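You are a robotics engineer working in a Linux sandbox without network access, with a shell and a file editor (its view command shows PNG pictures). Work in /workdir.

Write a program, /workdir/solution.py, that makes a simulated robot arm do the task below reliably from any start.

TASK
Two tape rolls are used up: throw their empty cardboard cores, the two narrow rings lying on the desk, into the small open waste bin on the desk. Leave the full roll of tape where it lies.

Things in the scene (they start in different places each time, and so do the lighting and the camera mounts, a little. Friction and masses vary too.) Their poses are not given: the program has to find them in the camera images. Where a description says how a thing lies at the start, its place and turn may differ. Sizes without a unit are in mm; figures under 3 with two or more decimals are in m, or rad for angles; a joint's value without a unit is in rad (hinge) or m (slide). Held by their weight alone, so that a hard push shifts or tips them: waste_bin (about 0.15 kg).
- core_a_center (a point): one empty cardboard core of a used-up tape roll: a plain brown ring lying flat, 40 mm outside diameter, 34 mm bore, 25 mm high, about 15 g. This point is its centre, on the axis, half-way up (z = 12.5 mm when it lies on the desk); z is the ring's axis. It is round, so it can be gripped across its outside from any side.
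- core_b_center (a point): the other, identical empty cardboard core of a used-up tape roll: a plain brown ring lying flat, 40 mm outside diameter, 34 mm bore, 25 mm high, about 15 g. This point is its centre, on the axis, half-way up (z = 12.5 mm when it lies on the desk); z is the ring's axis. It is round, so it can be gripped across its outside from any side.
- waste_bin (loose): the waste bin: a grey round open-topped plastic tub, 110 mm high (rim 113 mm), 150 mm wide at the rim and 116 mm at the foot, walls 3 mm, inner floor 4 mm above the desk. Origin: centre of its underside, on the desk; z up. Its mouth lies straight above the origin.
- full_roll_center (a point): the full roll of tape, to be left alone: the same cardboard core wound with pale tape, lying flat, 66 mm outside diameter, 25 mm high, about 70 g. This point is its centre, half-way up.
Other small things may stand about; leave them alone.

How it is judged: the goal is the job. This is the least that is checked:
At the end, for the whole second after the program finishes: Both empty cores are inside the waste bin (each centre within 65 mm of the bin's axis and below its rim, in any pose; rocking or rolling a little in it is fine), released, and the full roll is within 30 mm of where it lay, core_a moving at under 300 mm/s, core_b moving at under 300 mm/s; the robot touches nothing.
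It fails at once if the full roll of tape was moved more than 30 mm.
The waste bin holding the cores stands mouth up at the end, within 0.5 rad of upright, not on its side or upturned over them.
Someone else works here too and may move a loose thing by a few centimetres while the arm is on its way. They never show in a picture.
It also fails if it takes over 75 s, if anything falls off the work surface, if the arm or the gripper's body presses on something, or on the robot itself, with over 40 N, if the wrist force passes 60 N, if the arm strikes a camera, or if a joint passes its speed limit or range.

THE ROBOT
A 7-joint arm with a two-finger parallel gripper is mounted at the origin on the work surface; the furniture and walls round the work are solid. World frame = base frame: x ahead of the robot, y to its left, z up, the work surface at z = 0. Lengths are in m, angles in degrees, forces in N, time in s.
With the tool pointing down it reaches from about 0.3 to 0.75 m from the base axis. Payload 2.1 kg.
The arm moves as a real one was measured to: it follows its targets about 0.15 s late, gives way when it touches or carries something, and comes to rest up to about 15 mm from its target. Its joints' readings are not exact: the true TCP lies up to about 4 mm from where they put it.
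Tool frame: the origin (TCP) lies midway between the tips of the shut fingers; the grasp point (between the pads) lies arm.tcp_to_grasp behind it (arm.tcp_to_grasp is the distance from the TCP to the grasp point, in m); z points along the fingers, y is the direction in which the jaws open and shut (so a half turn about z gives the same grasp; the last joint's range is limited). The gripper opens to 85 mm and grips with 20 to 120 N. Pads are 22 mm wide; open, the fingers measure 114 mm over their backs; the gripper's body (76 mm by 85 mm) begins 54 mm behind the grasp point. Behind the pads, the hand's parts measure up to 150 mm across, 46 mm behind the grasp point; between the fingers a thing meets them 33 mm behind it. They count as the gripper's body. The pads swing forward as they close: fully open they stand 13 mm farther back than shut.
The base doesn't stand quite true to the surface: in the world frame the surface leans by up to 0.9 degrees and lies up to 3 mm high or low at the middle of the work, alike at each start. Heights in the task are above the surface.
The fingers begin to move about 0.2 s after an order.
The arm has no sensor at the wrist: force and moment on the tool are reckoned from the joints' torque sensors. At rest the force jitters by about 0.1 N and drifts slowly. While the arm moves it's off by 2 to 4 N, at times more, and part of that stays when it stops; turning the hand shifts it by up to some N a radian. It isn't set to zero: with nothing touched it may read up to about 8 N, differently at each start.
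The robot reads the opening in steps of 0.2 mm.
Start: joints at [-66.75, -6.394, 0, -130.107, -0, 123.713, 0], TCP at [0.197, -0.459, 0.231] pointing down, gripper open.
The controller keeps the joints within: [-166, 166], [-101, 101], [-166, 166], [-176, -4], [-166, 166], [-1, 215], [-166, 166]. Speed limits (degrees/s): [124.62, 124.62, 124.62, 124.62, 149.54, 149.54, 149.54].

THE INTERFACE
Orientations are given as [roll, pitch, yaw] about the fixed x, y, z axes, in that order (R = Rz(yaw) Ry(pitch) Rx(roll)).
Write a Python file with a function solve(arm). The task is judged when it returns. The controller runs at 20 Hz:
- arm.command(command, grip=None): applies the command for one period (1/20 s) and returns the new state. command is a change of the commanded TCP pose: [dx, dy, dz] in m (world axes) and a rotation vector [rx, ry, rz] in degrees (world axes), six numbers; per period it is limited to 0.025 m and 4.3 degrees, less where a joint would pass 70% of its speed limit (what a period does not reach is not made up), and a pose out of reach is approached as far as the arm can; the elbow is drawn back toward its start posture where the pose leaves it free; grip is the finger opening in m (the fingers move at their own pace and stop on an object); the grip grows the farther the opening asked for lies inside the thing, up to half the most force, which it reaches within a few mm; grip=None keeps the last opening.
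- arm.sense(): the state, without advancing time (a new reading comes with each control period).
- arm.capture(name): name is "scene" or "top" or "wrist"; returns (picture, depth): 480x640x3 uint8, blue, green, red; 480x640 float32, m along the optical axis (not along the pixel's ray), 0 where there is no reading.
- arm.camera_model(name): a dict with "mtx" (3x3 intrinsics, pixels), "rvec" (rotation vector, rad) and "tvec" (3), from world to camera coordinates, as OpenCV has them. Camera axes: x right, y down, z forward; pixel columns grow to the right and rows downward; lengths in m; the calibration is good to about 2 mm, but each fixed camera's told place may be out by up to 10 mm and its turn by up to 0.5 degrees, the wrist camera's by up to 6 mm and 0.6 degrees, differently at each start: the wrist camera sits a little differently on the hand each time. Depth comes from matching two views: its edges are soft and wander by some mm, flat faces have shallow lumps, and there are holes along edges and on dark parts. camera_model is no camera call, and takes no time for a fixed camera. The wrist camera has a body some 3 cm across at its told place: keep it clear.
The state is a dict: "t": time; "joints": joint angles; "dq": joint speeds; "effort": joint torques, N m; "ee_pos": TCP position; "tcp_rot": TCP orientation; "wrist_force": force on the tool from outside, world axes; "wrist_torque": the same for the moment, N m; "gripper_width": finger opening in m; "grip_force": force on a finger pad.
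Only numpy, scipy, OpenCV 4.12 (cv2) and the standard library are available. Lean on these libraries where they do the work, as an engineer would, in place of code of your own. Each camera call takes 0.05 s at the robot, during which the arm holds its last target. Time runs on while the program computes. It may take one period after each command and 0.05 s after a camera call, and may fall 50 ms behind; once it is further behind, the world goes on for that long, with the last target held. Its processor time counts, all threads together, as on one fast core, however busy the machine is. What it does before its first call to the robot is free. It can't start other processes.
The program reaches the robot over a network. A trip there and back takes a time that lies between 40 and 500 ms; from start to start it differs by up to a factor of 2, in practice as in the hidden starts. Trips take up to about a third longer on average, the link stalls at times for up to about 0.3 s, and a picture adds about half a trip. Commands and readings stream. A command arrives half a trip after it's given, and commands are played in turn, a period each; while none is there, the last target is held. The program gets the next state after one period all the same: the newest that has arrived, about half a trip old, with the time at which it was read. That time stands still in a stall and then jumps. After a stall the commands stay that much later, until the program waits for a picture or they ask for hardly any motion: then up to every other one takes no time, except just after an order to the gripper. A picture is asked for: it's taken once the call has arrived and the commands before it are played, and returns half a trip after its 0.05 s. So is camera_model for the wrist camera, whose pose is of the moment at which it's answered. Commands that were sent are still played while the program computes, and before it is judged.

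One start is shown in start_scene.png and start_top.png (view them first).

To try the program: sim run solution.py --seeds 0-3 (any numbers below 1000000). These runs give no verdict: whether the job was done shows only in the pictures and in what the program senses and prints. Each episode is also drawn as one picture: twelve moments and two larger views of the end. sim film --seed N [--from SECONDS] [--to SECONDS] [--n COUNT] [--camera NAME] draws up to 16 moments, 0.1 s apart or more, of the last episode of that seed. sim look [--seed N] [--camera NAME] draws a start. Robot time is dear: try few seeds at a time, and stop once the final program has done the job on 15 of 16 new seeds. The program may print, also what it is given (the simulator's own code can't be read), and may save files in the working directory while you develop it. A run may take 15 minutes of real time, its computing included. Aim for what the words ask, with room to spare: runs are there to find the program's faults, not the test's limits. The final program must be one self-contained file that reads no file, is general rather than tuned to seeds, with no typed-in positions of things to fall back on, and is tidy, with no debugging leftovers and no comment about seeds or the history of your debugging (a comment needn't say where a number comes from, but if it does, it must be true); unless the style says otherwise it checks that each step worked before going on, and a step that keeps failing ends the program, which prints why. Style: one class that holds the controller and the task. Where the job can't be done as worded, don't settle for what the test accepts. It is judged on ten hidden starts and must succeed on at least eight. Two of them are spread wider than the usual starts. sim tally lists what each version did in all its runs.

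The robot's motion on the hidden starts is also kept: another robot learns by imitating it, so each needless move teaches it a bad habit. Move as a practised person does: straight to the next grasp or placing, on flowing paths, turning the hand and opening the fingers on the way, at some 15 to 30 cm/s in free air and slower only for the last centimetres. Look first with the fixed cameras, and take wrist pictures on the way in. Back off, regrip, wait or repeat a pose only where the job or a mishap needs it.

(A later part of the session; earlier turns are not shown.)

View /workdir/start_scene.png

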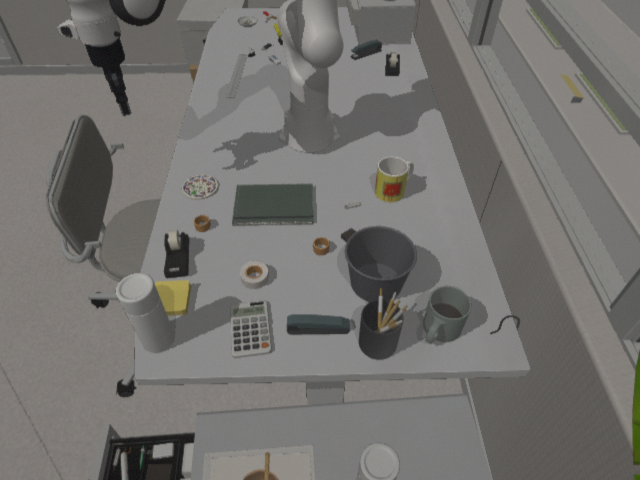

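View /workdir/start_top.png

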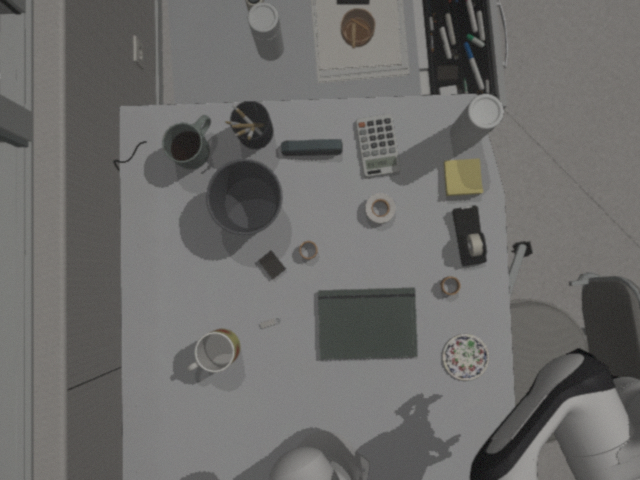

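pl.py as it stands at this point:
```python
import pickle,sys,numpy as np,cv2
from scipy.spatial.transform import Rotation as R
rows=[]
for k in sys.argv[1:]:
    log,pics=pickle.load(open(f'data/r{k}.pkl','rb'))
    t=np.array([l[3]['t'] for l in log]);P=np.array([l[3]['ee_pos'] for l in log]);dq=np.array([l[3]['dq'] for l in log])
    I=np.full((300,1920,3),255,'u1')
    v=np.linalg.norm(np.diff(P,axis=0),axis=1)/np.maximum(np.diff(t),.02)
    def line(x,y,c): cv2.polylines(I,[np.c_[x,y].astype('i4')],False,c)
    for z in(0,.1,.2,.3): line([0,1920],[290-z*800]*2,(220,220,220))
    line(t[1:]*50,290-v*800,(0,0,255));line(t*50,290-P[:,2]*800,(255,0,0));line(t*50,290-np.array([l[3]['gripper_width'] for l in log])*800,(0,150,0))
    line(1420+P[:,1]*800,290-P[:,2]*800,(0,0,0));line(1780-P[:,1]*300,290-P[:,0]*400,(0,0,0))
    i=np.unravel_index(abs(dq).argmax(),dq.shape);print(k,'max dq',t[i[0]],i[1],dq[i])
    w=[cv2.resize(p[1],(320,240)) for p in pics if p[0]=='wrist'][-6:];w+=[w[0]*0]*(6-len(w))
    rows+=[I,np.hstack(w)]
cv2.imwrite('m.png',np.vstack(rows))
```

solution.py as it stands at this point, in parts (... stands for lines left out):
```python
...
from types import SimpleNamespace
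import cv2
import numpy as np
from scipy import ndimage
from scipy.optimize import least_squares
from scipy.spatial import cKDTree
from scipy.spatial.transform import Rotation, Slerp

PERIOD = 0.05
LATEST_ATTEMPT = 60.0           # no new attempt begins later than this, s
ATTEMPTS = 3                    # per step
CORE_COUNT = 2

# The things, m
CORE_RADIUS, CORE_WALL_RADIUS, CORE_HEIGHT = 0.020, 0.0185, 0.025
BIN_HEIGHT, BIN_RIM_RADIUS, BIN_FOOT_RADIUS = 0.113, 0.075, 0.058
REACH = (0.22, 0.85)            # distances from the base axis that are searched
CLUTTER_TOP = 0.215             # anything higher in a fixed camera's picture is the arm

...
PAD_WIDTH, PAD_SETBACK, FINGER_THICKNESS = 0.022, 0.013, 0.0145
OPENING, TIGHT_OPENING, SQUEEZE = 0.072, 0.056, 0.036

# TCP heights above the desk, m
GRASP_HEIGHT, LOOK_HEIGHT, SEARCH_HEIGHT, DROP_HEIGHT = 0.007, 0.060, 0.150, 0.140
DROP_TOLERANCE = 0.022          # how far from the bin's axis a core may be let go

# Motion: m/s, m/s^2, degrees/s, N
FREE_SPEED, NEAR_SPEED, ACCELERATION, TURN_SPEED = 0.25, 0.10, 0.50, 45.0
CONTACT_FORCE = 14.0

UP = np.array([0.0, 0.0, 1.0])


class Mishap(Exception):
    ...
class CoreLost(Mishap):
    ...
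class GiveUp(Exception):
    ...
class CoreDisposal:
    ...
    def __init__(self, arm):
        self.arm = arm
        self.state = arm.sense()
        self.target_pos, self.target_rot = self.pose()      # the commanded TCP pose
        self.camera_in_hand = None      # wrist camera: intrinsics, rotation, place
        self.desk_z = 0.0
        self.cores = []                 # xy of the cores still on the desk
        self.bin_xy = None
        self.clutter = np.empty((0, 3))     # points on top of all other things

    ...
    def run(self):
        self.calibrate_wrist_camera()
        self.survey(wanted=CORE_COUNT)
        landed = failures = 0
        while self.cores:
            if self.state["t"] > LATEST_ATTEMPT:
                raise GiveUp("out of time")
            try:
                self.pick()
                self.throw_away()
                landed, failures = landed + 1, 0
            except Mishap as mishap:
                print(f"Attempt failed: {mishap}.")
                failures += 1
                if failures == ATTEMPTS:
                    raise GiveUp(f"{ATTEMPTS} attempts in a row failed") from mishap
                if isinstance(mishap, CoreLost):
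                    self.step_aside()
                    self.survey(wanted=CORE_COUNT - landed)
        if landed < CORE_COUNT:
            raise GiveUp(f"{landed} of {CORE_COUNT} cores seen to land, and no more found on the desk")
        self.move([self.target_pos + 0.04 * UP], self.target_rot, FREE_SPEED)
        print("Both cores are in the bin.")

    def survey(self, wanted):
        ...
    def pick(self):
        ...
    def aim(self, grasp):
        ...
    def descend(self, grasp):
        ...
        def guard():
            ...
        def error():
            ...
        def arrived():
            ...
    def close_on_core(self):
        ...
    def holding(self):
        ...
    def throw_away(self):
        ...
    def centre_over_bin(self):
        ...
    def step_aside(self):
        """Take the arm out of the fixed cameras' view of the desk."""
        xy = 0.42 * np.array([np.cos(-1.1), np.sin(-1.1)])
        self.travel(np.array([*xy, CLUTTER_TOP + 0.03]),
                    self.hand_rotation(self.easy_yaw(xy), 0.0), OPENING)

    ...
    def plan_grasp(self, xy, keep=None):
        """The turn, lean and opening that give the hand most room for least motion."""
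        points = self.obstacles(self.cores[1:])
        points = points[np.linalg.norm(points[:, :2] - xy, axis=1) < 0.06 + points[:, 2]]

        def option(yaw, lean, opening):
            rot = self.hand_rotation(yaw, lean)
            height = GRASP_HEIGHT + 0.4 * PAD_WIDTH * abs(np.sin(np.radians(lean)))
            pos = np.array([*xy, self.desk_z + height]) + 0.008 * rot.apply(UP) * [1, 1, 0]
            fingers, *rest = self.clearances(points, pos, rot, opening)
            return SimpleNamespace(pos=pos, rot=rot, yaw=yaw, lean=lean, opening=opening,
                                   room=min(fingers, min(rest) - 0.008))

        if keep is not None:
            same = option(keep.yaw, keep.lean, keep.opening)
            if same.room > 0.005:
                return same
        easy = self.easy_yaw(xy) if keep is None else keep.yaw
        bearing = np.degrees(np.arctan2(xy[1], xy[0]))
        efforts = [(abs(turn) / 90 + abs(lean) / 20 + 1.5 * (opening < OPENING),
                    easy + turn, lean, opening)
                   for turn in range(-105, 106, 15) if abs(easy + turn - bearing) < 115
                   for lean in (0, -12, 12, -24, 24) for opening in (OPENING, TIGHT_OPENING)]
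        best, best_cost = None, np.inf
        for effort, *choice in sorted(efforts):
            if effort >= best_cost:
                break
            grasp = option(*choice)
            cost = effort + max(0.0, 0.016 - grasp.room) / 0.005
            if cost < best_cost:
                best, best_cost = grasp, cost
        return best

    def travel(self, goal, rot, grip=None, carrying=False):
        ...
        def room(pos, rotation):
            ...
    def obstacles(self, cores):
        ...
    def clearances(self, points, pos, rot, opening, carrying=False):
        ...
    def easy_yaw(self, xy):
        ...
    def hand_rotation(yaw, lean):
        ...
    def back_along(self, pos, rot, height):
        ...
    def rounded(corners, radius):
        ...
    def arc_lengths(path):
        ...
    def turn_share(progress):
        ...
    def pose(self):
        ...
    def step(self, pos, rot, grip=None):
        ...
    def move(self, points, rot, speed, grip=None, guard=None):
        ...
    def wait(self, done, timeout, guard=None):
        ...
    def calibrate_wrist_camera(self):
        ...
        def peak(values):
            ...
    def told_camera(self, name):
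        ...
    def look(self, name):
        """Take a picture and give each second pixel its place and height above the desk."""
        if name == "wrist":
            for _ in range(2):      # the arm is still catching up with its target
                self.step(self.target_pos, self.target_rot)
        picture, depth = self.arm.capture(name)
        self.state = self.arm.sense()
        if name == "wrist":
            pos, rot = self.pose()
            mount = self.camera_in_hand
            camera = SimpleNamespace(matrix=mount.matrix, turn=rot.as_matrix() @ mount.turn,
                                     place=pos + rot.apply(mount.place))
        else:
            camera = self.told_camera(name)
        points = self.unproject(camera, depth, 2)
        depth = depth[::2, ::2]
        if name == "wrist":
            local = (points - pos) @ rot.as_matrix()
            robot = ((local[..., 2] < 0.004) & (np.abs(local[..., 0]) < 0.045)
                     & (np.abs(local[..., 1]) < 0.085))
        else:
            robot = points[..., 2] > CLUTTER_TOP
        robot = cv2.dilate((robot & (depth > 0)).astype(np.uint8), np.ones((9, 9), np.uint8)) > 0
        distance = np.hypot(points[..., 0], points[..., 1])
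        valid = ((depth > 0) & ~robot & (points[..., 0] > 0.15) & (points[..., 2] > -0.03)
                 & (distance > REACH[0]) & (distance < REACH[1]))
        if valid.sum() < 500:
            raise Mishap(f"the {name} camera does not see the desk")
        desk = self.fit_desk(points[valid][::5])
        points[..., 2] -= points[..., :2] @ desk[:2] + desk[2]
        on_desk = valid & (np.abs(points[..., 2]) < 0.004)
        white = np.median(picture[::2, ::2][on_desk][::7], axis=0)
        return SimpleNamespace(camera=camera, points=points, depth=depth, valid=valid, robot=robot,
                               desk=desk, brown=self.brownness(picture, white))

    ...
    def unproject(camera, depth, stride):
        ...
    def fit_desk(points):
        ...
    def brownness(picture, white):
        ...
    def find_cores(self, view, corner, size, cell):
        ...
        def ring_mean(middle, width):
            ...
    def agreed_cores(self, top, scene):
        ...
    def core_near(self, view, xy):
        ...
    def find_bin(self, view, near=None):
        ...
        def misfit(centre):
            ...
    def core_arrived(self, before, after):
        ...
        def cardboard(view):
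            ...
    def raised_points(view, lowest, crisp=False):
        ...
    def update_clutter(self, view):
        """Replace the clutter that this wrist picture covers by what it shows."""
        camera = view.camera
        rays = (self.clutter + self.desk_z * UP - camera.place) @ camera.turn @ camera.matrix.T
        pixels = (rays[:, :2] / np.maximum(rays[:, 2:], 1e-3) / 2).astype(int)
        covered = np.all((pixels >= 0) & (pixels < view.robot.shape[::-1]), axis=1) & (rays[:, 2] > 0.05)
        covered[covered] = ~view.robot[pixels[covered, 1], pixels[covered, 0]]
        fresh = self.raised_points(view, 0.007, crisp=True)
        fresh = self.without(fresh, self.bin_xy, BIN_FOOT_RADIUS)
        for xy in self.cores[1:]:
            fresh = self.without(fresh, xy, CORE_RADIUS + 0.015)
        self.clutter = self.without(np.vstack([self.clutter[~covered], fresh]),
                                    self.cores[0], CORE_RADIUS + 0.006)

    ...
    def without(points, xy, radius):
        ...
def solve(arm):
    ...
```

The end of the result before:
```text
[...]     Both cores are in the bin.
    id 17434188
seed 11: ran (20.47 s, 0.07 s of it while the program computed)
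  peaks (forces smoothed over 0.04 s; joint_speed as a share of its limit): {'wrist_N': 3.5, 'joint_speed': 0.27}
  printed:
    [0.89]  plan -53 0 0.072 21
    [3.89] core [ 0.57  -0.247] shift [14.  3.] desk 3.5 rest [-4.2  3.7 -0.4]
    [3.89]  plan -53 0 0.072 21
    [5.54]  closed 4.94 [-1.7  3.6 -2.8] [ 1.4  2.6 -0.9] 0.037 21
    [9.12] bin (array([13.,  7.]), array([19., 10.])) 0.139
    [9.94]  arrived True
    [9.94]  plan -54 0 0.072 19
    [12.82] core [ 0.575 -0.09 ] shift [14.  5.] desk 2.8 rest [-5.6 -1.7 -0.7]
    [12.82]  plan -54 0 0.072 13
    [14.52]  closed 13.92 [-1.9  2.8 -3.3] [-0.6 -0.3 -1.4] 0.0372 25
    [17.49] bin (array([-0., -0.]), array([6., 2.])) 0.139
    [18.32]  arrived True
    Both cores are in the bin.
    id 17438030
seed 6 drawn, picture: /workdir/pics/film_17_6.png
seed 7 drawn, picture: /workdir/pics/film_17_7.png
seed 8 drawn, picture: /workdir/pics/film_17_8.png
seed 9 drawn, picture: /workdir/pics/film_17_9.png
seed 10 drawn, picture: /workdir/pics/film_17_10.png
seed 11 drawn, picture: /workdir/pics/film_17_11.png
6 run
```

```bash
cd /workdir; python3 pl.py 17374805 17375012; cat > rp.py <<'E'
import pickle,sys,numpy as np,cv2,solution as S
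from types import SimpleNamespace as N
np.set_printoptions(precision=3,suppress=True,linewidth=200)
def load(k):
    log,pics=pickle.load(open(f'data/r{k}.pkl','rb'))
    class A:
        tcp_to_grasp=.0187;i=0
        def sense(s): return pics[s.i][3]
        def capture(s,n): return pics[s.i][1:3]
        def command(s,c,g=None): return s.sense()
    a=A();c=S.CoreDisposal(a);c.told_camera=lambda n:N(**pics[a.i][4])
    def view(i):
        a.i=i;c.state=a.sense()
        if pics[i][0]=='wrist':
            p,r=c.pose();m=pics[i][4];c.camera_in_hand=N(matrix=m['matrix'],turn=r.as_matrix().T@m['turn'],place=r.inv().apply(m['place']-p))
        return S.CoreDisposal.look(c,pics[i][0])
    return c,view,pics
if __name__=='__main__':
  for k,xy in(('17374805',(.417,.088)),('17375012',(.429,-.09))):
    c,view,pics=load(k);v=view(5);P=c.without(c.raised_points(v,.007,True),np.array(xy),.026);d=np.linalg.norm(P[:,:2]-xy,axis=1)
    print(np.c_[P,d][np.argsort(d)[:10]],len(P))
E
python3 rp.py
```

View /workdir/m.png

```text
17374805 max dq 14.85 3 48.38965422634009
17375012 max dq 11.5083 6 -75.32670191474452
[[ 0.443  0.091  0.012  0.026]
 [ 0.375  0.005  0.014  0.093]
 [ 0.376  0.004  0.014  0.093]
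 [ 0.375  0.003  0.014  0.095]
 [ 0.38   0.     0.011  0.095]
 [ 0.381 -0.001  0.008  0.097]
 [ 0.365  0.005  0.014  0.098]
 [ 0.378 -0.002  0.014  0.098]
 [ 0.362  0.005  0.015  0.099]
 [ 0.364  0.004  0.014  0.1  ]] 274
[[ 0.377 -0.09   0.013  0.052]
 [ 0.376 -0.088  0.014  0.053]
 [ 0.377 -0.1    0.014  0.053]
 [ 0.376 -0.081  0.014  0.054]
 [ 0.376 -0.1    0.014  0.054]
 [ 0.375 -0.087  0.014  0.054]
 [ 0.375 -0.085  0.014  0.054]
 [ 0.375 -0.091  0.014  0.054]
 [ 0.376 -0.08   0.014  0.054]
 [ 0.376 -0.105  0.014  0.055]] 652
```

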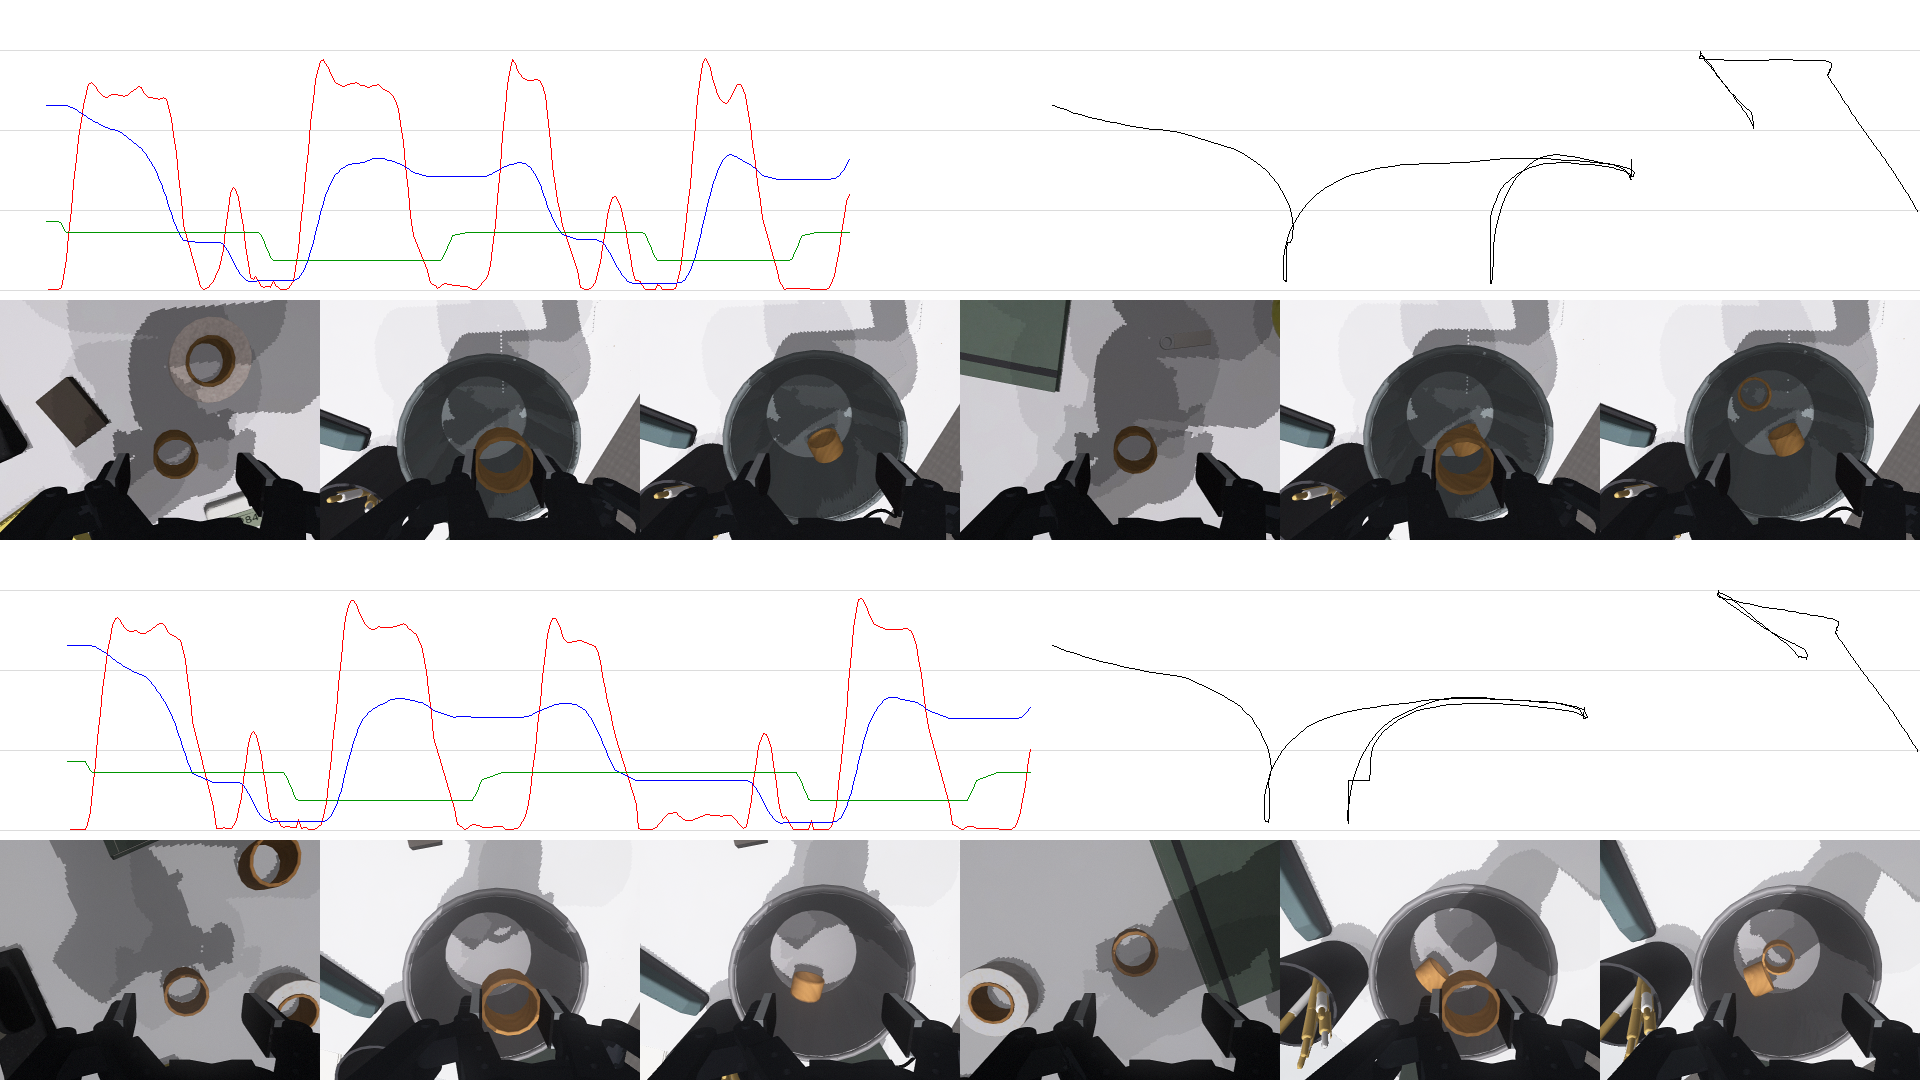

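```bash
cd /workdir; sim film --seed 7 --from 8.7 --to 9.8 --n 12 --camera wrist;  sim film --seed 9 --from 19.2 --to 20.7 --n 16 --camera wrist
```

```text
picture: /workdir/pics/part_1_7.png
picture: /workdir/pics/part_2_9.png
```

View /workdir/pics/part_1_7.png

View /workdir/pics/part_2_9.png

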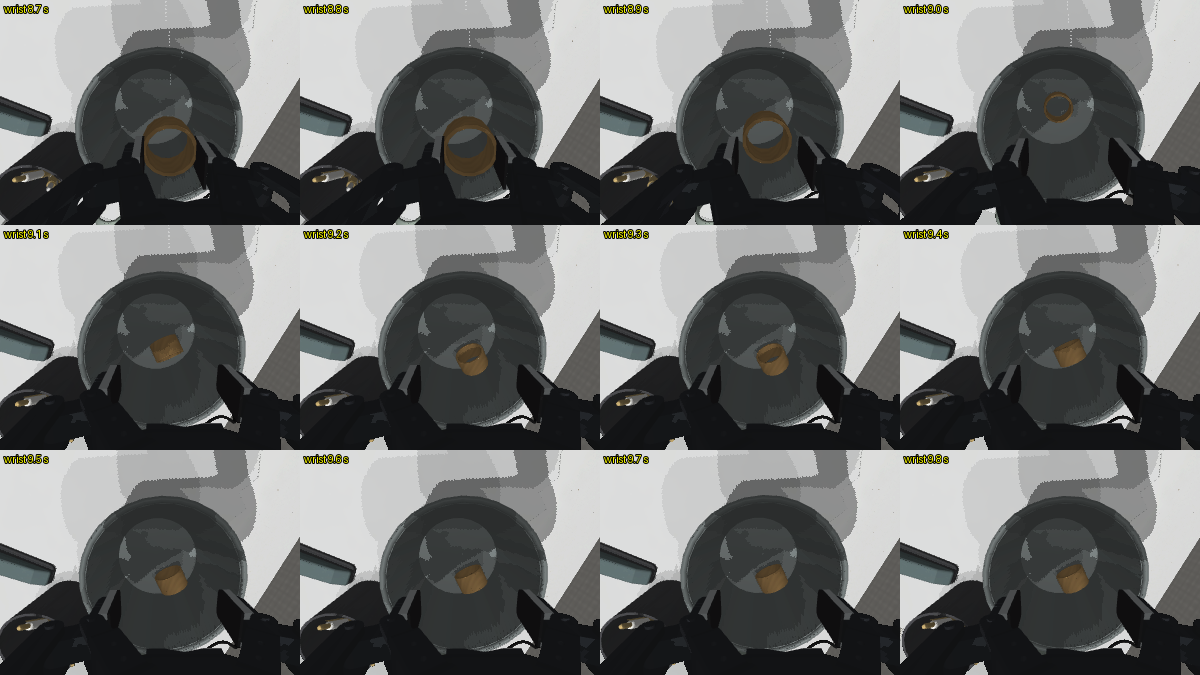

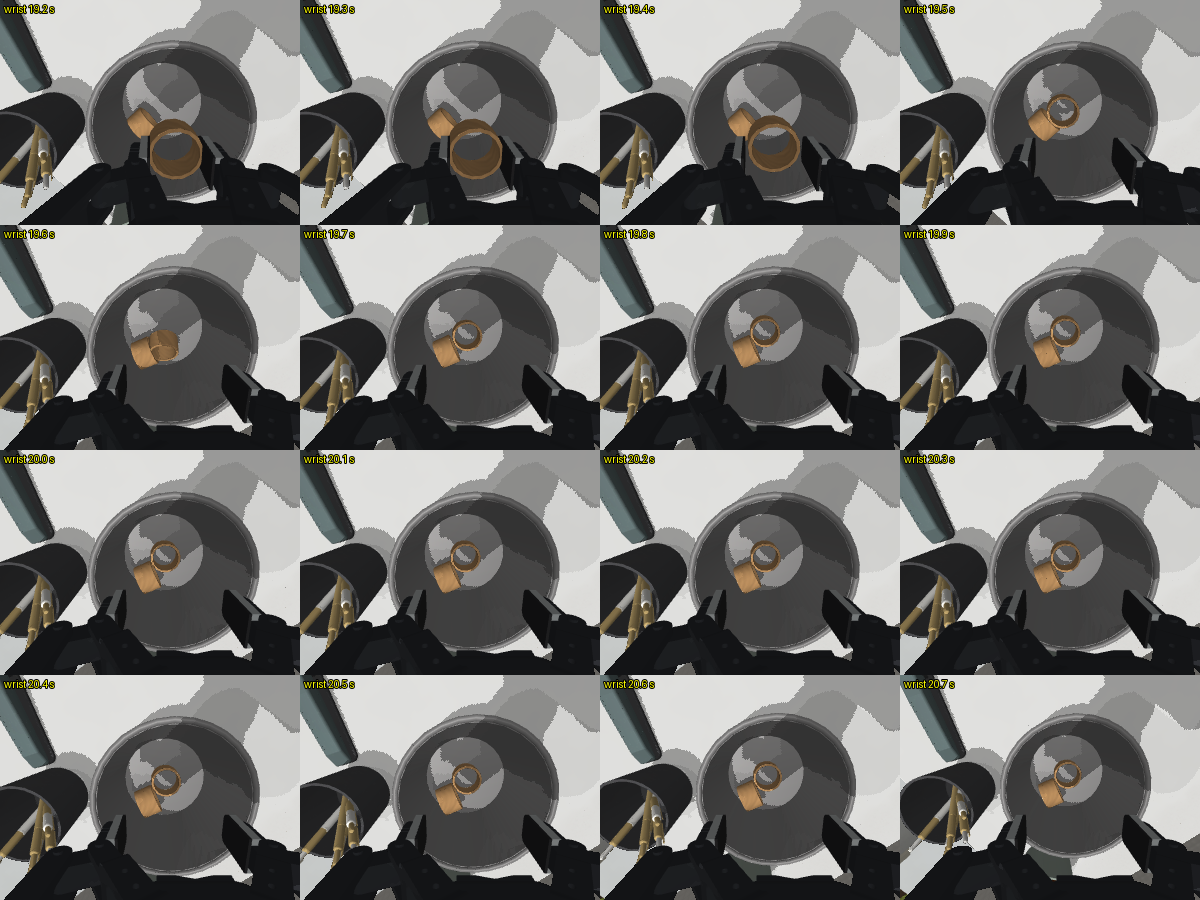

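```bash
cd /workdir; python3 - <<'E'
s=open('solution.py').read()
def r(x,y):
    global s
    assert s.count(x)==1,x
    s=s.replace(x,y)
r('''        """Take the arm out of the fixed cameras' view of the desk."""
        xy = 0.42 * np.array([np.cos(-1.1), np.sin(-1.1)])
        self.travel(np.array([*xy, CLUTTER_TOP + 0.03]),
                    self.hand_rotation(self.easy_yaw(xy), 0.0), OPENING)
''','''        """Go back to the start pose, where the arm hides nothing from the fixed cameras."""
        self.travel(*self.start_pose, OPENING)
''')
r('''        self.target_pos, self.target_rot = self.pose()      #''','''        self.start_pose = self.pose()
        self.target_pos, self.target_rot = self.start_pose  #''')
r("CORE_RADIUS + 0.006)","CORE_RADIUS + 0.009)")
r('''        """The turn, lean and opening that give the hand most room for least motion."""''','''        """The turn, lean and opening that give the hand most room for least motion.

        keep is the grasp the hand is already lined up for; it stays if it still fits.
        """''')
r('''        easy = self.easy_yaw(xy) if keep is None else keep.yaw
''','''        easy, wanted = (self.easy_yaw(xy), 0.016) if keep is None else (keep.yaw, 0.010)
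        easy_lean = 0 if keep is None else keep.lean
''')
r("abs(lean) / 20","abs(lean - easy_lean) / 20")
r("0.016 - grasp.room","wanted - grasp.room")
r("0.50, 45.0","0.50, 50.0")
r('''            for _ in range(2):      # the arm is still catching up with its target
''','''            for _ in range(2):      # let the arm catch up with its target
''')
open('solution.py','w').write(s)
E
cat > fault.py <<'E'

class Dev(Dev):
    n=0;k=0;b=0
    def aim(s,g):
        g=super().aim(g);s.n+=1
        if s.n==1: g.pos=g.pos+g.rot.apply([0,.03,0])
        if s.n==3: g.pos=g.pos+g.rot.apply([.04,0,0])
        return g
    def throw_away(s):
        s.b+=1;s.bin_xy=s.bin_xy+([.035,-.035] if s.b==1 else [-.04,.03]);super().throw_away()
    def core_arrived(s,a,b):
        s.k+=1;return super().core_arrived(a,b) and s.k>3
E
cat solution.py tail.py fault.py > dev.py; sim run dev.py --seeds 12
```

```text
seed 12: ran (33.47 s, 0.31 s of it while the program computed)
  peaks (forces smoothed over 0.04 s; joint_speed as a share of its limit): {'wrist_N': 3.02, 'joint_speed': 0.3}
  printed:
    [1.06]  plan -13 0 0.072 36
    [4.36] core [ 0.542 -0.123] shift [ 10. -16.] desk 3.8 rest [-4.2  2.6 -0.5]
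    [4.36]  plan -13 0 0.072 25
    Attempt failed: no core between the fingers at 36 mm.
    [8.46]  plan -10 0 0.072 23
    [9.88] core [ 0.552 -0.138] shift [ 4. -3.] desk 3.3 rest [-3.7  1.3 -1.5]
    [9.88]  plan -10 0 0.072 18
    [11.57]  closed 10.93 [-4.  -0.7 -3.6] [-0.6  0.1 -2.4] 0.0367 30
    [14.80] bin (array([-31.,  31.]), array([-30.,  30.])) 0.139
    [15.93] bin (array([-1.,  1.]), array([-7., -3.])) 0.137
    [16.85]  arrived True
    [17.27]  arrived True
    [17.69]  arrived True
    Attempt failed: the core was not seen to land in the bin.
    [23.79]  plan 14 0 0.072 26
    [27.89] core [0.558 0.134] shift [ 4. -2.] desk 3.6 rest [-4.8  0.2 -0.6]
    [27.89]  plan 14 0 0.072 23
    Attempt failed: no core between the fingers at 36 mm.
    Stopped 3 attempts in a row failed
    id 17617111
seed 12 drawn, picture: /workdir/pics/film_18_12.png
1 run
```

```bash
cd /workdir; python3 - <<'E'
s=open('solution.py').read()
def r(x,y):
    global s
    assert s.count(x)==1,x
    s=s.replace(x,y)
r("# per step\n","# per step\nMAX_FAILURES = 5                # failed picks and throws in a row\n")
r("failures == ATTEMPTS","failures == MAX_FAILURES")
r('f"{ATTEMPTS} attempts in a row failed"','f"{failures} attempts in a row failed"')
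open('solution.py','w').write(s)
E
sed -i 's/\[0,.03,0\]/[0,.02,0]/; s/ and s.k>3//' fault.py
cat solution.py tail.py fault.py > dev.py; sim run dev.py --seeds 13
```

```text
seed 13: ran (34.95 s, 0.09 s of it while the program computed)
  peaks (forces smoothed over 0.04 s; joint_speed as a share of its limit): {'wrist_N': 10.61, 'joint_speed': 0.59}; upsets: ['core_a was moved 32 mm at 2.5 s']
  printed:
    [1.32]  plan -77 0 0.072 10
    [3.98] core [ 0.408 -0.252] shift [ -2. -44.] desk 1.8 rest [-3.3  4.  -0.7]
    [3.98]  plan -92 0 0.072 2
    Attempt failed: the hand met something on the way down.
    [6.92]  plan -90 0 0.072 2
    [8.43] core [ 0.406 -0.296] shift [-1.  1.] desk 2.0 rest [-3.6  3.1 -0.7]
    [8.43]  plan -90 -12 0.072 7
    [10.73]  closed 10.03 [-1.6  4.7 -4.4] [ 1.   0.8 -0.7] 0.037 34
    [14.74] bin (array([-32.,  30.]), array([-31.,  30.])) 0.138
    [15.95] bin (array([-1., -1.]), array([-9., -2.])) 0.137
    [17.01]  arrived True
    [17.01]  plan -60 0 0.072 18
    [19.87] core [ 0.462 -0.021] shift [7. 5.] desk 0.9 rest [-5.3 -1.9 -1.4]
    [19.87]  plan -60 0 0.072 53
    Attempt failed: no core between the fingers at 36 mm.
    [23.97]  plan -56 0 0.072 55
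    [25.57] core [ 0.469 -0.016] shift [1. 0.] desk 0.0 rest [-5.4 -0.4 -1.8]
    [25.57]  plan -56 0 0.072 54
    [27.38]  closed 26.68 [-1.   2.8 -4.8] [ 0.9 -0.1 -2.4] 0.037 35
    [30.44] bin (array([ 39., -26.]), array([ 40., -26.])) 0.138
    [31.65] bin (array([-0., -0.]), array([-2.,  4.])) 0.141
    [32.71]  arrived True
    Both cores are in the bin.
    id 17732760
seed 13 drawn, picture: /workdir/pics/film_19_13.png
1 run
```

```bash
cd /workdir; cat > t.py <<'E'
from rp import *
c,view,pics=load('17732760')
cv2.imwrite('m.png',np.vstack([np.hstack([pics[0][1],pics[1][1]]),np.hstack([pics[2][1],pics[3][1]])]))
vs={'top':view(0),'scene':view(1)};L=c.look;c.look=lambda n:vs[n];c.target_pos=np.array([.2,-.46,.23]);c.survey(2);print(c.cores)
v=view(2);c.cores[0]=xy=c.core_near(v,c.cores[0]);c.desk_z=v.desk@[*xy,1];c.update_clutter(v)
P=c.obstacles(c.cores[1:])
for yaw in range(-150,40,15):
    print(yaw,[(c.clearances(P,np.array([*xy,.009]),c.hand_rotation(yaw,l),o)[:3]*1e3).round() for l,o in((0,.072),(0,.056),(-12,.072),(12,.072))])
E
python3 t.py
```

View /workdir/m.png

```text
[array([ 0.408, -0.252]), array([ 0.462, -0.021])]
-150 [array([-12.,   2.,   8.]), array([-12.,   2.,   8.]), array([-12.,  12.,  16.]), array([-12.,  -9.,   2.])]
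-135 [array([-11.,   7.,   8.]), array([-11.,   7.,   8.]), array([-12.,  19.,  18.]), array([-12.,  -4.,   1.])]
-120 [array([-11.,  12.,  10.]), array([-9., 12., 10.]), array([-9., 24., 21.]), array([-13.,  -1.,  -0.])]
-105 [array([-3., 12., 10.]), array([-3., 12., 10.]), array([-1., 25., 22.]), array([-7.,  1., -0.])]
-90 [array([ 3., 10., 10.]), array([ 3., 10., 10.]), array([ 4., 21., 21.]), array([-2., -0.,  0.])]
-75 [array([-5.,  7.,  8.]), array([-5.,  7.,  8.]), array([-5., 16., 19.]), array([-9., -6.,  1.])]
-60 [array([-11.,  -2.,   8.]), array([-10.,  -2.,   8.]), array([-11.,  10.,  17.]), array([-12.,  -9.,   3.])]
-45 [array([-12.,  -5.,   8.]), array([-8., -5.,  8.]), array([-12.,   1.,  14.]), array([-12., -11.,   5.])]
-30 [array([-12.,  -8.,   8.]), array([-10.,  -8.,   8.]), array([-13.,  -4.,  12.]), array([-12.,  -9.,   7.])]
-15 [array([-13.,  -8.,   9.]), array([-10.,  -8.,   9.]), array([-12.,  -7.,  10.]), array([-12.,  -6.,  10.])]
0 [array([-13.,  -7.,   8.]), array([-9., -7.,  8.]), array([-13.,  -9.,   7.]), array([-12.,  -3.,  12.])]
15 [array([-12.,  -6.,   8.]), array([-9., -6.,  8.]), array([-12., -10.,   4.]), array([-13.,   4.,  14.])]
30 [array([-12.,   2.,   8.]), array([-12.,   2.,   8.]), array([-12.,  -9.,   2.]), array([-12.,  12.,  16.])]
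```

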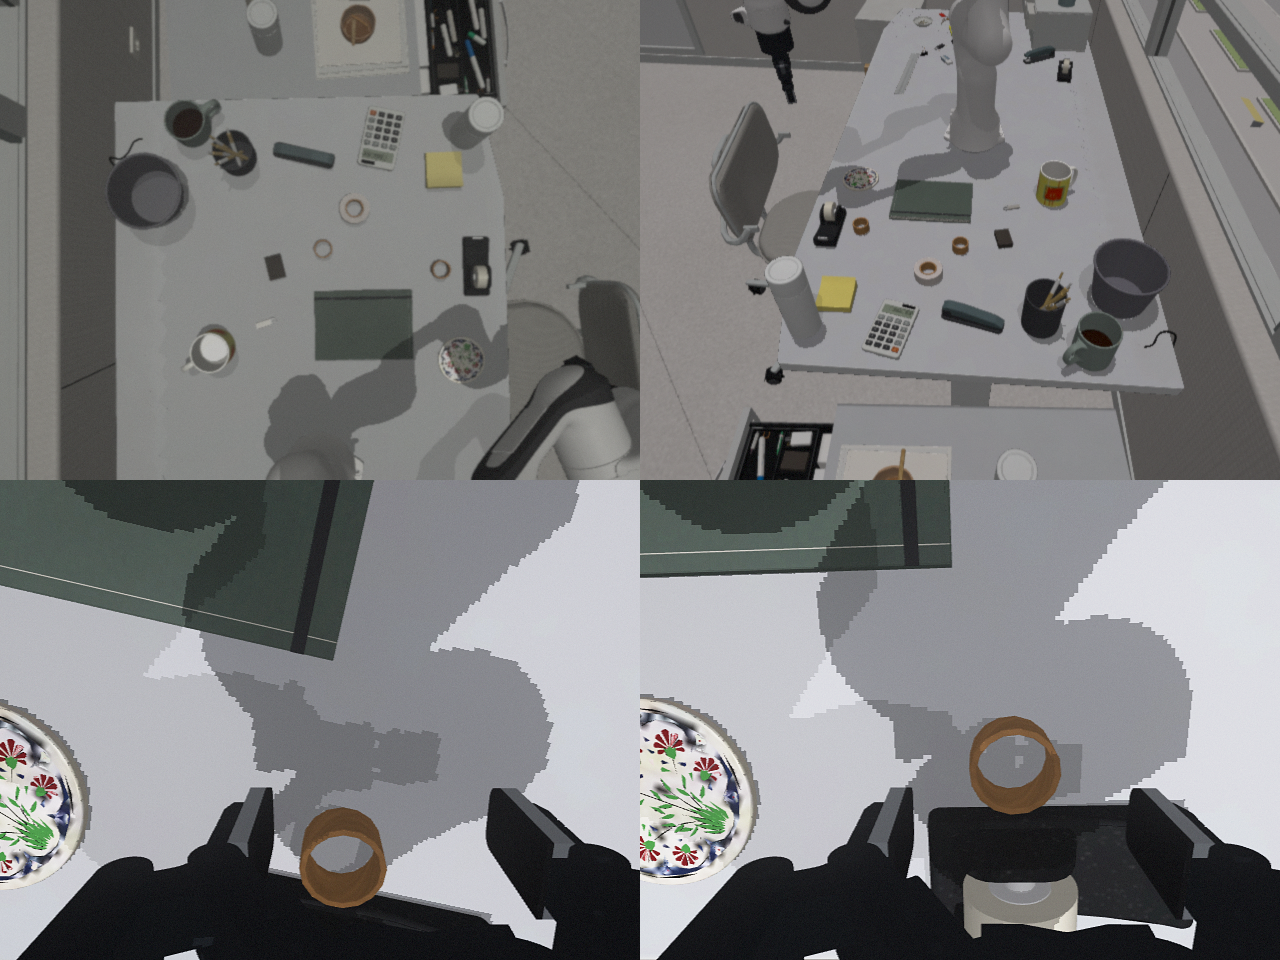

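```bash
cd /workdir; sed -n 1,330p solution.py; awk 'length>105' solution.py; python3 -m pyflakes solution.py
```

```text
"""Throw the two empty tape cores into the waste bin and leave everything else alone.

The fixed cameras find the cores, the bin and the clutter. The hand swings to just above
a core, corrects its aim from one wrist picture, grips the core across its outside,
carries it over the bin, checks the bin's place in another wrist picture and lets go.
"""
from types import SimpleNamespace

import cv2
import numpy as np
from scipy import ndimage
from scipy.optimize import least_squares
from scipy.spatial import cKDTree
from scipy.spatial.transform import Rotation, Slerp

PERIOD = 0.05
LATEST_ATTEMPT = 60.0           # no new attempt begins later than this, s
ATTEMPTS = 3                    # per step
MAX_FAILURES = 5                # failed picks and throws in a row
CORE_COUNT = 2

# The things, m
CORE_RADIUS, CORE_WALL_RADIUS, CORE_HEIGHT = 0.020, 0.0185, 0.025
BIN_HEIGHT, BIN_RIM_RADIUS, BIN_FOOT_RADIUS = 0.113, 0.075, 0.058
REACH = (0.22, 0.85)            # distances from the base axis that are searched
CLUTTER_TOP = 0.215             # anything higher in a fixed camera's picture is the arm

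# The hand, m
PAD_WIDTH, PAD_SETBACK, FINGER_THICKNESS = 0.022, 0.013, 0.0145
OPENING, TIGHT_OPENING, SQUEEZE = 0.072, 0.056, 0.036

# TCP heights above the desk, m
GRASP_HEIGHT, LOOK_HEIGHT, SEARCH_HEIGHT, DROP_HEIGHT = 0.007, 0.060, 0.150, 0.140
DROP_TOLERANCE = 0.022          # how far from the bin's axis a core may be let go

# Motion: m/s, m/s^2, degrees/s, N
FREE_SPEED, NEAR_SPEED, ACCELERATION, TURN_SPEED = 0.25, 0.10, 0.50, 50.0
CONTACT_FORCE = 14.0

UP = np.array([0.0, 0.0, 1.0])


class Mishap(Exception):
    """A step did not work; another attempt may."""


class CoreLost(Mishap):
    """A core has to be looked for again."""


class GiveUp(Exception):
    """The job cannot go on."""


class CoreDisposal:
    """The arm's controller, its perception and the task."""

    def __init__(self, arm):
        self.arm = arm
        self.state = arm.sense()
        self.start_pose = self.pose()
        self.target_pos, self.target_rot = self.start_pose  # the commanded TCP pose
        self.camera_in_hand = None      # wrist camera: intrinsics, rotation, place
        self.desk_z = 0.0
        self.cores = []                 # xy of the cores still on the desk
        self.bin_xy = None
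        self.clutter = np.empty((0, 3))     # points on top of all other things

    # ------------------------------------------------------------------ the task

    def run(self):
        self.calibrate_wrist_camera()
        self.survey(wanted=CORE_COUNT)
        landed = failures = 0
        while self.cores:
            if self.state["t"] > LATEST_ATTEMPT:
                raise GiveUp("out of time")
            try:
                self.pick()
                self.throw_away()
                landed, failures = landed + 1, 0
            except Mishap as mishap:
                print(f"Attempt failed: {mishap}.")
                failures += 1
                if failures == MAX_FAILURES:
                    raise GiveUp(f"{failures} attempts in a row failed") from mishap
                if isinstance(mishap, CoreLost):
                    self.step_aside()
                    self.survey(wanted=CORE_COUNT - landed)
        if landed < CORE_COUNT:
            raise GiveUp(f"{landed} of {CORE_COUNT} cores seen to land, and no more found on the desk")
        self.move([self.target_pos + 0.04 * UP], self.target_rot, FREE_SPEED)
        print("Both cores are in the bin.")

    def survey(self, wanted):
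        """Find the bin, the cores on the desk and the clutter with the fixed cameras."""
        for _ in range(ATTEMPTS):
            top, scene = self.look("top"), self.look("scene")
            bins = [xy for xy in map(self.find_bin, (top, scene)) if xy is not None]
            if bins:
                agree = np.linalg.norm(bins[0] - bins[-1]) < 0.04
                self.bin_xy = np.mean(bins, axis=0) if agree else bins[0]
                cores = self.agreed_cores(top, scene)[:wanted]
                if len(cores) == wanted:
                    break
        if not bins:
            raise GiveUp("the bin is not to be seen")
        here = self.target_pos[:2]
        cores.sort(key=lambda c: np.linalg.norm(c.xy - here) - np.linalg.norm(c.xy - self.bin_xy))
        self.cores = [core.xy for core in cores]
        if not cores:
            return

        # The clutter is shifted to lie about the cores as it does in the top picture.
        shift = np.mean([core.xy - core.first_xy for core in cores], axis=0)
        points = np.vstack([self.raised_points(top, 0.008) + [*shift, 0.0],
                            self.raised_points(scene, 0.12, crisp=True)])
        for xy in self.cores:
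            points = self.without(points, xy, CORE_RADIUS + 0.010)
        self.clutter = self.without(points, self.bin_xy, BIN_RIM_RADIUS + 0.012)
        tall = self.clutter[:, 2] > 0.10        # thin tips, such as pencils, are lost in depth
        self.clutter[tall, 2] = np.maximum(self.clutter[tall, 2], 0.16)

    def pick(self):
        """Grip the next core. On failure the hand is left open and clear of the desk."""
        grasp = self.plan_grasp(self.cores[0])
        self.travel(self.back_along(grasp.pos, grasp.rot, LOOK_HEIGHT), grasp.rot, grasp.opening)
        grasp = self.aim(grasp)
        try:
            self.descend(grasp)
            self.close_on_core()
        except Mishap:
            self.move([self.back_along(self.target_pos, self.target_rot, SEARCH_HEIGHT)],
                      self.target_rot, FREE_SPEED, grasp.opening)
            raise
        self.cores.pop(0)

    def aim(self, grasp):
        """Find the core in a wrist picture and plan the grasp again for where it is now."""
        view = self.look("wrist")
        xy = self.core_near(view, self.cores[0])
        if xy is None:
            self.move([self.back_along(grasp.pos, grasp.rot, SEARCH_HEIGHT)], grasp.rot, FREE_SPEED)
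            view = self.look("wrist")
            xy = self.core_near(view, self.cores[0])
            if xy is None:
                raise CoreLost("the core is not where it was seen")
            self.cores[0] = xy
            raise Mishap("the core had been moved out of the close view")
        self.cores[0] = xy
        self.desk_z = view.desk @ [*xy, 1.0]
        self.update_clutter(view)
        return self.plan_grasp(xy, keep=grasp)

    def descend(self, grasp):
        """Come down round the core, making up for the arm's resting error."""
        free_force = self.state["wrist_force"].copy()

        def guard():
            if np.linalg.norm(self.state["wrist_force"] - free_force) > CONTACT_FORCE:
                raise Mishap("the hand met something on the way down")

        pos, _ = self.pose()
        goal = grasp.pos + self.target_pos - pos
        axis = grasp.rot.apply(UP)
        way = goal - self.target_pos
        sideways = np.linalg.norm(way - axis * (way @ axis))
        turn = np.degrees((grasp.rot * self.target_rot.inv()).magnitude())
        if turn > 5.0 or grasp.opening < self.state["gripper_width"] - 0.005:
            self.move([self.back_along(goal, grasp.rot, LOOK_HEIGHT)], grasp.rot,
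                      NEAR_SPEED, grasp.opening, guard)
            path = [goal]
        elif sideways > 0.004:
            above = self.back_along(goal, grasp.rot, LOOK_HEIGHT - 0.008)
            path = self.rounded([self.target_pos, above, goal], 0.015)
        else:
            path = [goal]
        self.move(path, grasp.rot, NEAR_SPEED, grasp.opening, guard)

        slack = [0.005, (grasp.opening - 2 * CORE_RADIUS) / 4, 0.005]   # in the tool frame

        def error():
            return grasp.pos - self.pose()[0]

        def arrived():
            return np.all(np.abs(grasp.rot.inv().apply(error())) < slack)

        for _ in range(ATTEMPTS):
            if self.wait(arrived, 0.9, guard):
                return
            self.move([self.target_pos + np.clip(error(), -0.006, 0.006)], grasp.rot,
                      NEAR_SPEED, guard=guard)
        raise Mishap("the hand did not reach the core")

    def close_on_core(self):
        self.step(self.target_pos, self.target_rot, SQUEEZE)
        if not self.wait(self.holding, 1.5):
            raise Mishap(f"no core between the fingers at {1000 * self.state['gripper_width']:.0f} mm")

    def holding(self):
        """Whether the fingers press on something as wide as a core (they read low under load)."""
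        return (-0.008 < self.state["gripper_width"] - 2 * CORE_RADIUS < 0.004
                and self.state["grip_force"] > 8.0)

    def throw_away(self):
        """Carry the held core over the bin's mouth, let go and see that it fell in."""
        rot = self.hand_rotation(self.easy_yaw(self.bin_xy), 0.0)
        self.travel(np.array([*self.bin_xy, self.desk_z + DROP_HEIGHT]), rot, carrying=True)
        before = self.centre_over_bin()
        self.step(self.target_pos, self.target_rot, OPENING)
        if not self.wait(lambda: self.state["gripper_width"] > 2 * CORE_RADIUS + 0.008, 2.0):
            raise GiveUp("the fingers do not open")
        for _ in range(ATTEMPTS):
            if self.core_arrived(before, self.look("wrist")):
                return
        raise CoreLost("the core was not seen to land in the bin")

    def centre_over_bin(self):
        """Check the bin's place and follow it if it has moved; returns the last picture."""
        for _ in range(ATTEMPTS + 1):
            view = self.look("wrist")
            if not self.holding():
                raise CoreLost("the core was lost on the way")
            xy = self.find_bin(view, near=self.bin_xy)
            if xy is None:
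                self.move([self.target_pos + 0.04 * UP], self.target_rot, FREE_SPEED)
                continue
            self.bin_xy = xy
            error = np.array([*xy, self.desk_z + DROP_HEIGHT]) - self.pose()[0]
            if np.linalg.norm(error[:2]) < DROP_TOLERANCE and error[2] > -0.02:
                return view
            self.move([self.target_pos + error], self.target_rot, FREE_SPEED)
        raise GiveUp("could not bring the core over the bin's mouth")

    def step_aside(self):
        """Go back to the start pose, where the arm hides nothing from the fixed cameras."""
        self.travel(*self.start_pose, OPENING)

    # ------------------------------------------------------------------ planning

    def plan_grasp(self, xy, keep=None):
        """The turn, lean and opening that give the hand most room for least motion.

        keep is the grasp the hand is already lined up for; it stays if it still fits.
        """
        points = self.obstacles(self.cores[1:])
        points = points[np.linalg.norm(points[:, :2] - xy, axis=1) < 0.06 + points[:, 2]]

        def option(yaw, lean, opening):
            rot = self.hand_rotation(yaw, lean)
            height = GRASP_HEIGHT + 0.4 * PAD_WIDTH * abs(np.sin(np.radians(lean)))
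            pos = np.array([*xy, self.desk_z + height]) + 0.008 * rot.apply(UP) * [1, 1, 0]
            fingers, *rest = self.clearances(points, pos, rot, opening)
            return SimpleNamespace(pos=pos, rot=rot, yaw=yaw, lean=lean, opening=opening,
                                   room=min(fingers, min(rest) - 0.008))

        if keep is not None:
            same = option(keep.yaw, keep.lean, keep.opening)
            if same.room > 0.005:
                return same
        easy, wanted = (self.easy_yaw(xy), 0.016) if keep is None else (keep.yaw, 0.010)
        easy_lean = 0 if keep is None else keep.lean
        bearing = np.degrees(np.arctan2(xy[1], xy[0]))
        efforts = [(abs(turn) / 90 + abs(lean - easy_lean) / 20 + 1.5 * (opening < OPENING),
                    easy + turn, lean, opening)
                   for turn in range(-105, 106, 15) if abs(easy + turn - bearing) < 115
                   for lean in (0, -12, 12, -24, 24) for opening in (OPENING, TIGHT_OPENING)]
        best, best_cost = None, np.inf
        for effort, *choice in sorted(efforts):
            if effort >= best_cost:
                break
            grasp = option(*choice)
            cost = effort + max(0.0, wanted - grasp.room) / 0.005
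            if cost < best_cost:
                best, best_cost = grasp, cost
        return best

    def travel(self, goal, rot, grip=None, carrying=False):
        """Swing to the goal on the lowest, roundest arch that clears everything."""
        start, start_rot = self.target_pos, self.target_rot
        points = self.obstacles(self.cores if carrying else [])
        opening = self.state["gripper_width"] if grip is None else grip
        turning = Slerp([0, 1], Rotation.concatenate([start_rot, rot]))

        def room(pos, rotation):
            return min(self.clearances(points, pos, rotation, opening, carrying))

        ends = room(start, start_rot) - 0.003, room(goal, rot) - 0.003
        best, best_spare = None, -np.inf
        for height, radius in ((0.16, 0.20), (0.17, 0.10), (0.19, 0.12), (0.19, 0.06),
                               (0.22, 0.06), (0.27, 0.06)):
            rise = self.back_along(start, start_rot, max(height, start[2] - self.desk_z))
            fall = self.back_along(goal, rot, max(height, goal[2] - self.desk_z))
            if np.linalg.norm(goal[:2] - start[:2]) < 0.06 and not carrying:
                rise, fall = start, np.array([*fall[:2], max(start[2], goal[2])])
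            path = self.rounded([start, rise, fall, goal], radius)
            along = self.arc_lengths(path)
            spare = np.inf
            for s in np.linspace(0.0, along[-1], 22)[1:-1]:
                pos = np.array([np.interp(s, along, column) for column in path.T])
                need = min(0.030, ends[0] + 0.1 * s, ends[1] + 0.1 * (along[-1] - s))
                spare = min(spare, room(pos, turning(self.turn_share(s / along[-1]))) - need)
            if spare > best_spare:
                best, best_spare = path, spare
            if spare >= 0.0:
                break
        self.move(best, rot, FREE_SPEED, grip)

    def obstacles(self, cores):
        """The clutter, the bin's rim and the given cores, as points in the world."""
        angles = np.linspace(0.0, 2 * np.pi, 60, endpoint=False)
        circle = np.column_stack([np.cos(angles), np.sin(angles), np.zeros_like(angles)])
        parts = [self.clutter, circle * (BIN_RIM_RADIUS + 0.003) + [*self.bin_xy, BIN_HEIGHT],
                 circle * (BIN_FOOT_RADIUS + 0.009) + [*self.bin_xy, BIN_HEIGHT / 2]]
        parts += [circle[::4] * CORE_RADIUS + [*xy, CORE_HEIGHT] for xy in cores]
        return np.vstack(parts) + self.desk_z * UP

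    def clearances(self, points, pos, rot, opening, carrying=False):
        """Distances from the points to the fingers, links, body, wrist and camera.

        Each part is a box that runs on without end up the tool's axis.
        """
        camera = self.camera_in_hand.place
        reach, thick = (GRASP_HEIGHT, CORE_RADIUS) if carrying else (0.0, 0.013)
        boxes = np.array([      # centre x, y; half width x, y; front face z
            [0.0, 0.0, thick, opening / 2 + FINGER_THICKNESS, reach],
            [0.0, 0.0, 0.020, 0.075, -0.056],
            [0.0, 0.0, 0.038, 0.043, -0.072],
            [0.0, 0.0, 0.075, 0.075, -0.175],
            [camera[0], camera[1], 0.022, 0.022, camera[2] + 0.022]])
                            for channel, level in zip(cv2.split(cv2.blur(picture, (2, 2), anchor=(0, 0))), white))
            brown, clear = (cv2.warpPerspective(image, warp, shape, flags=cv2.INTER_LINEAR | cv2.WARP_INVERSE_MAP)
```

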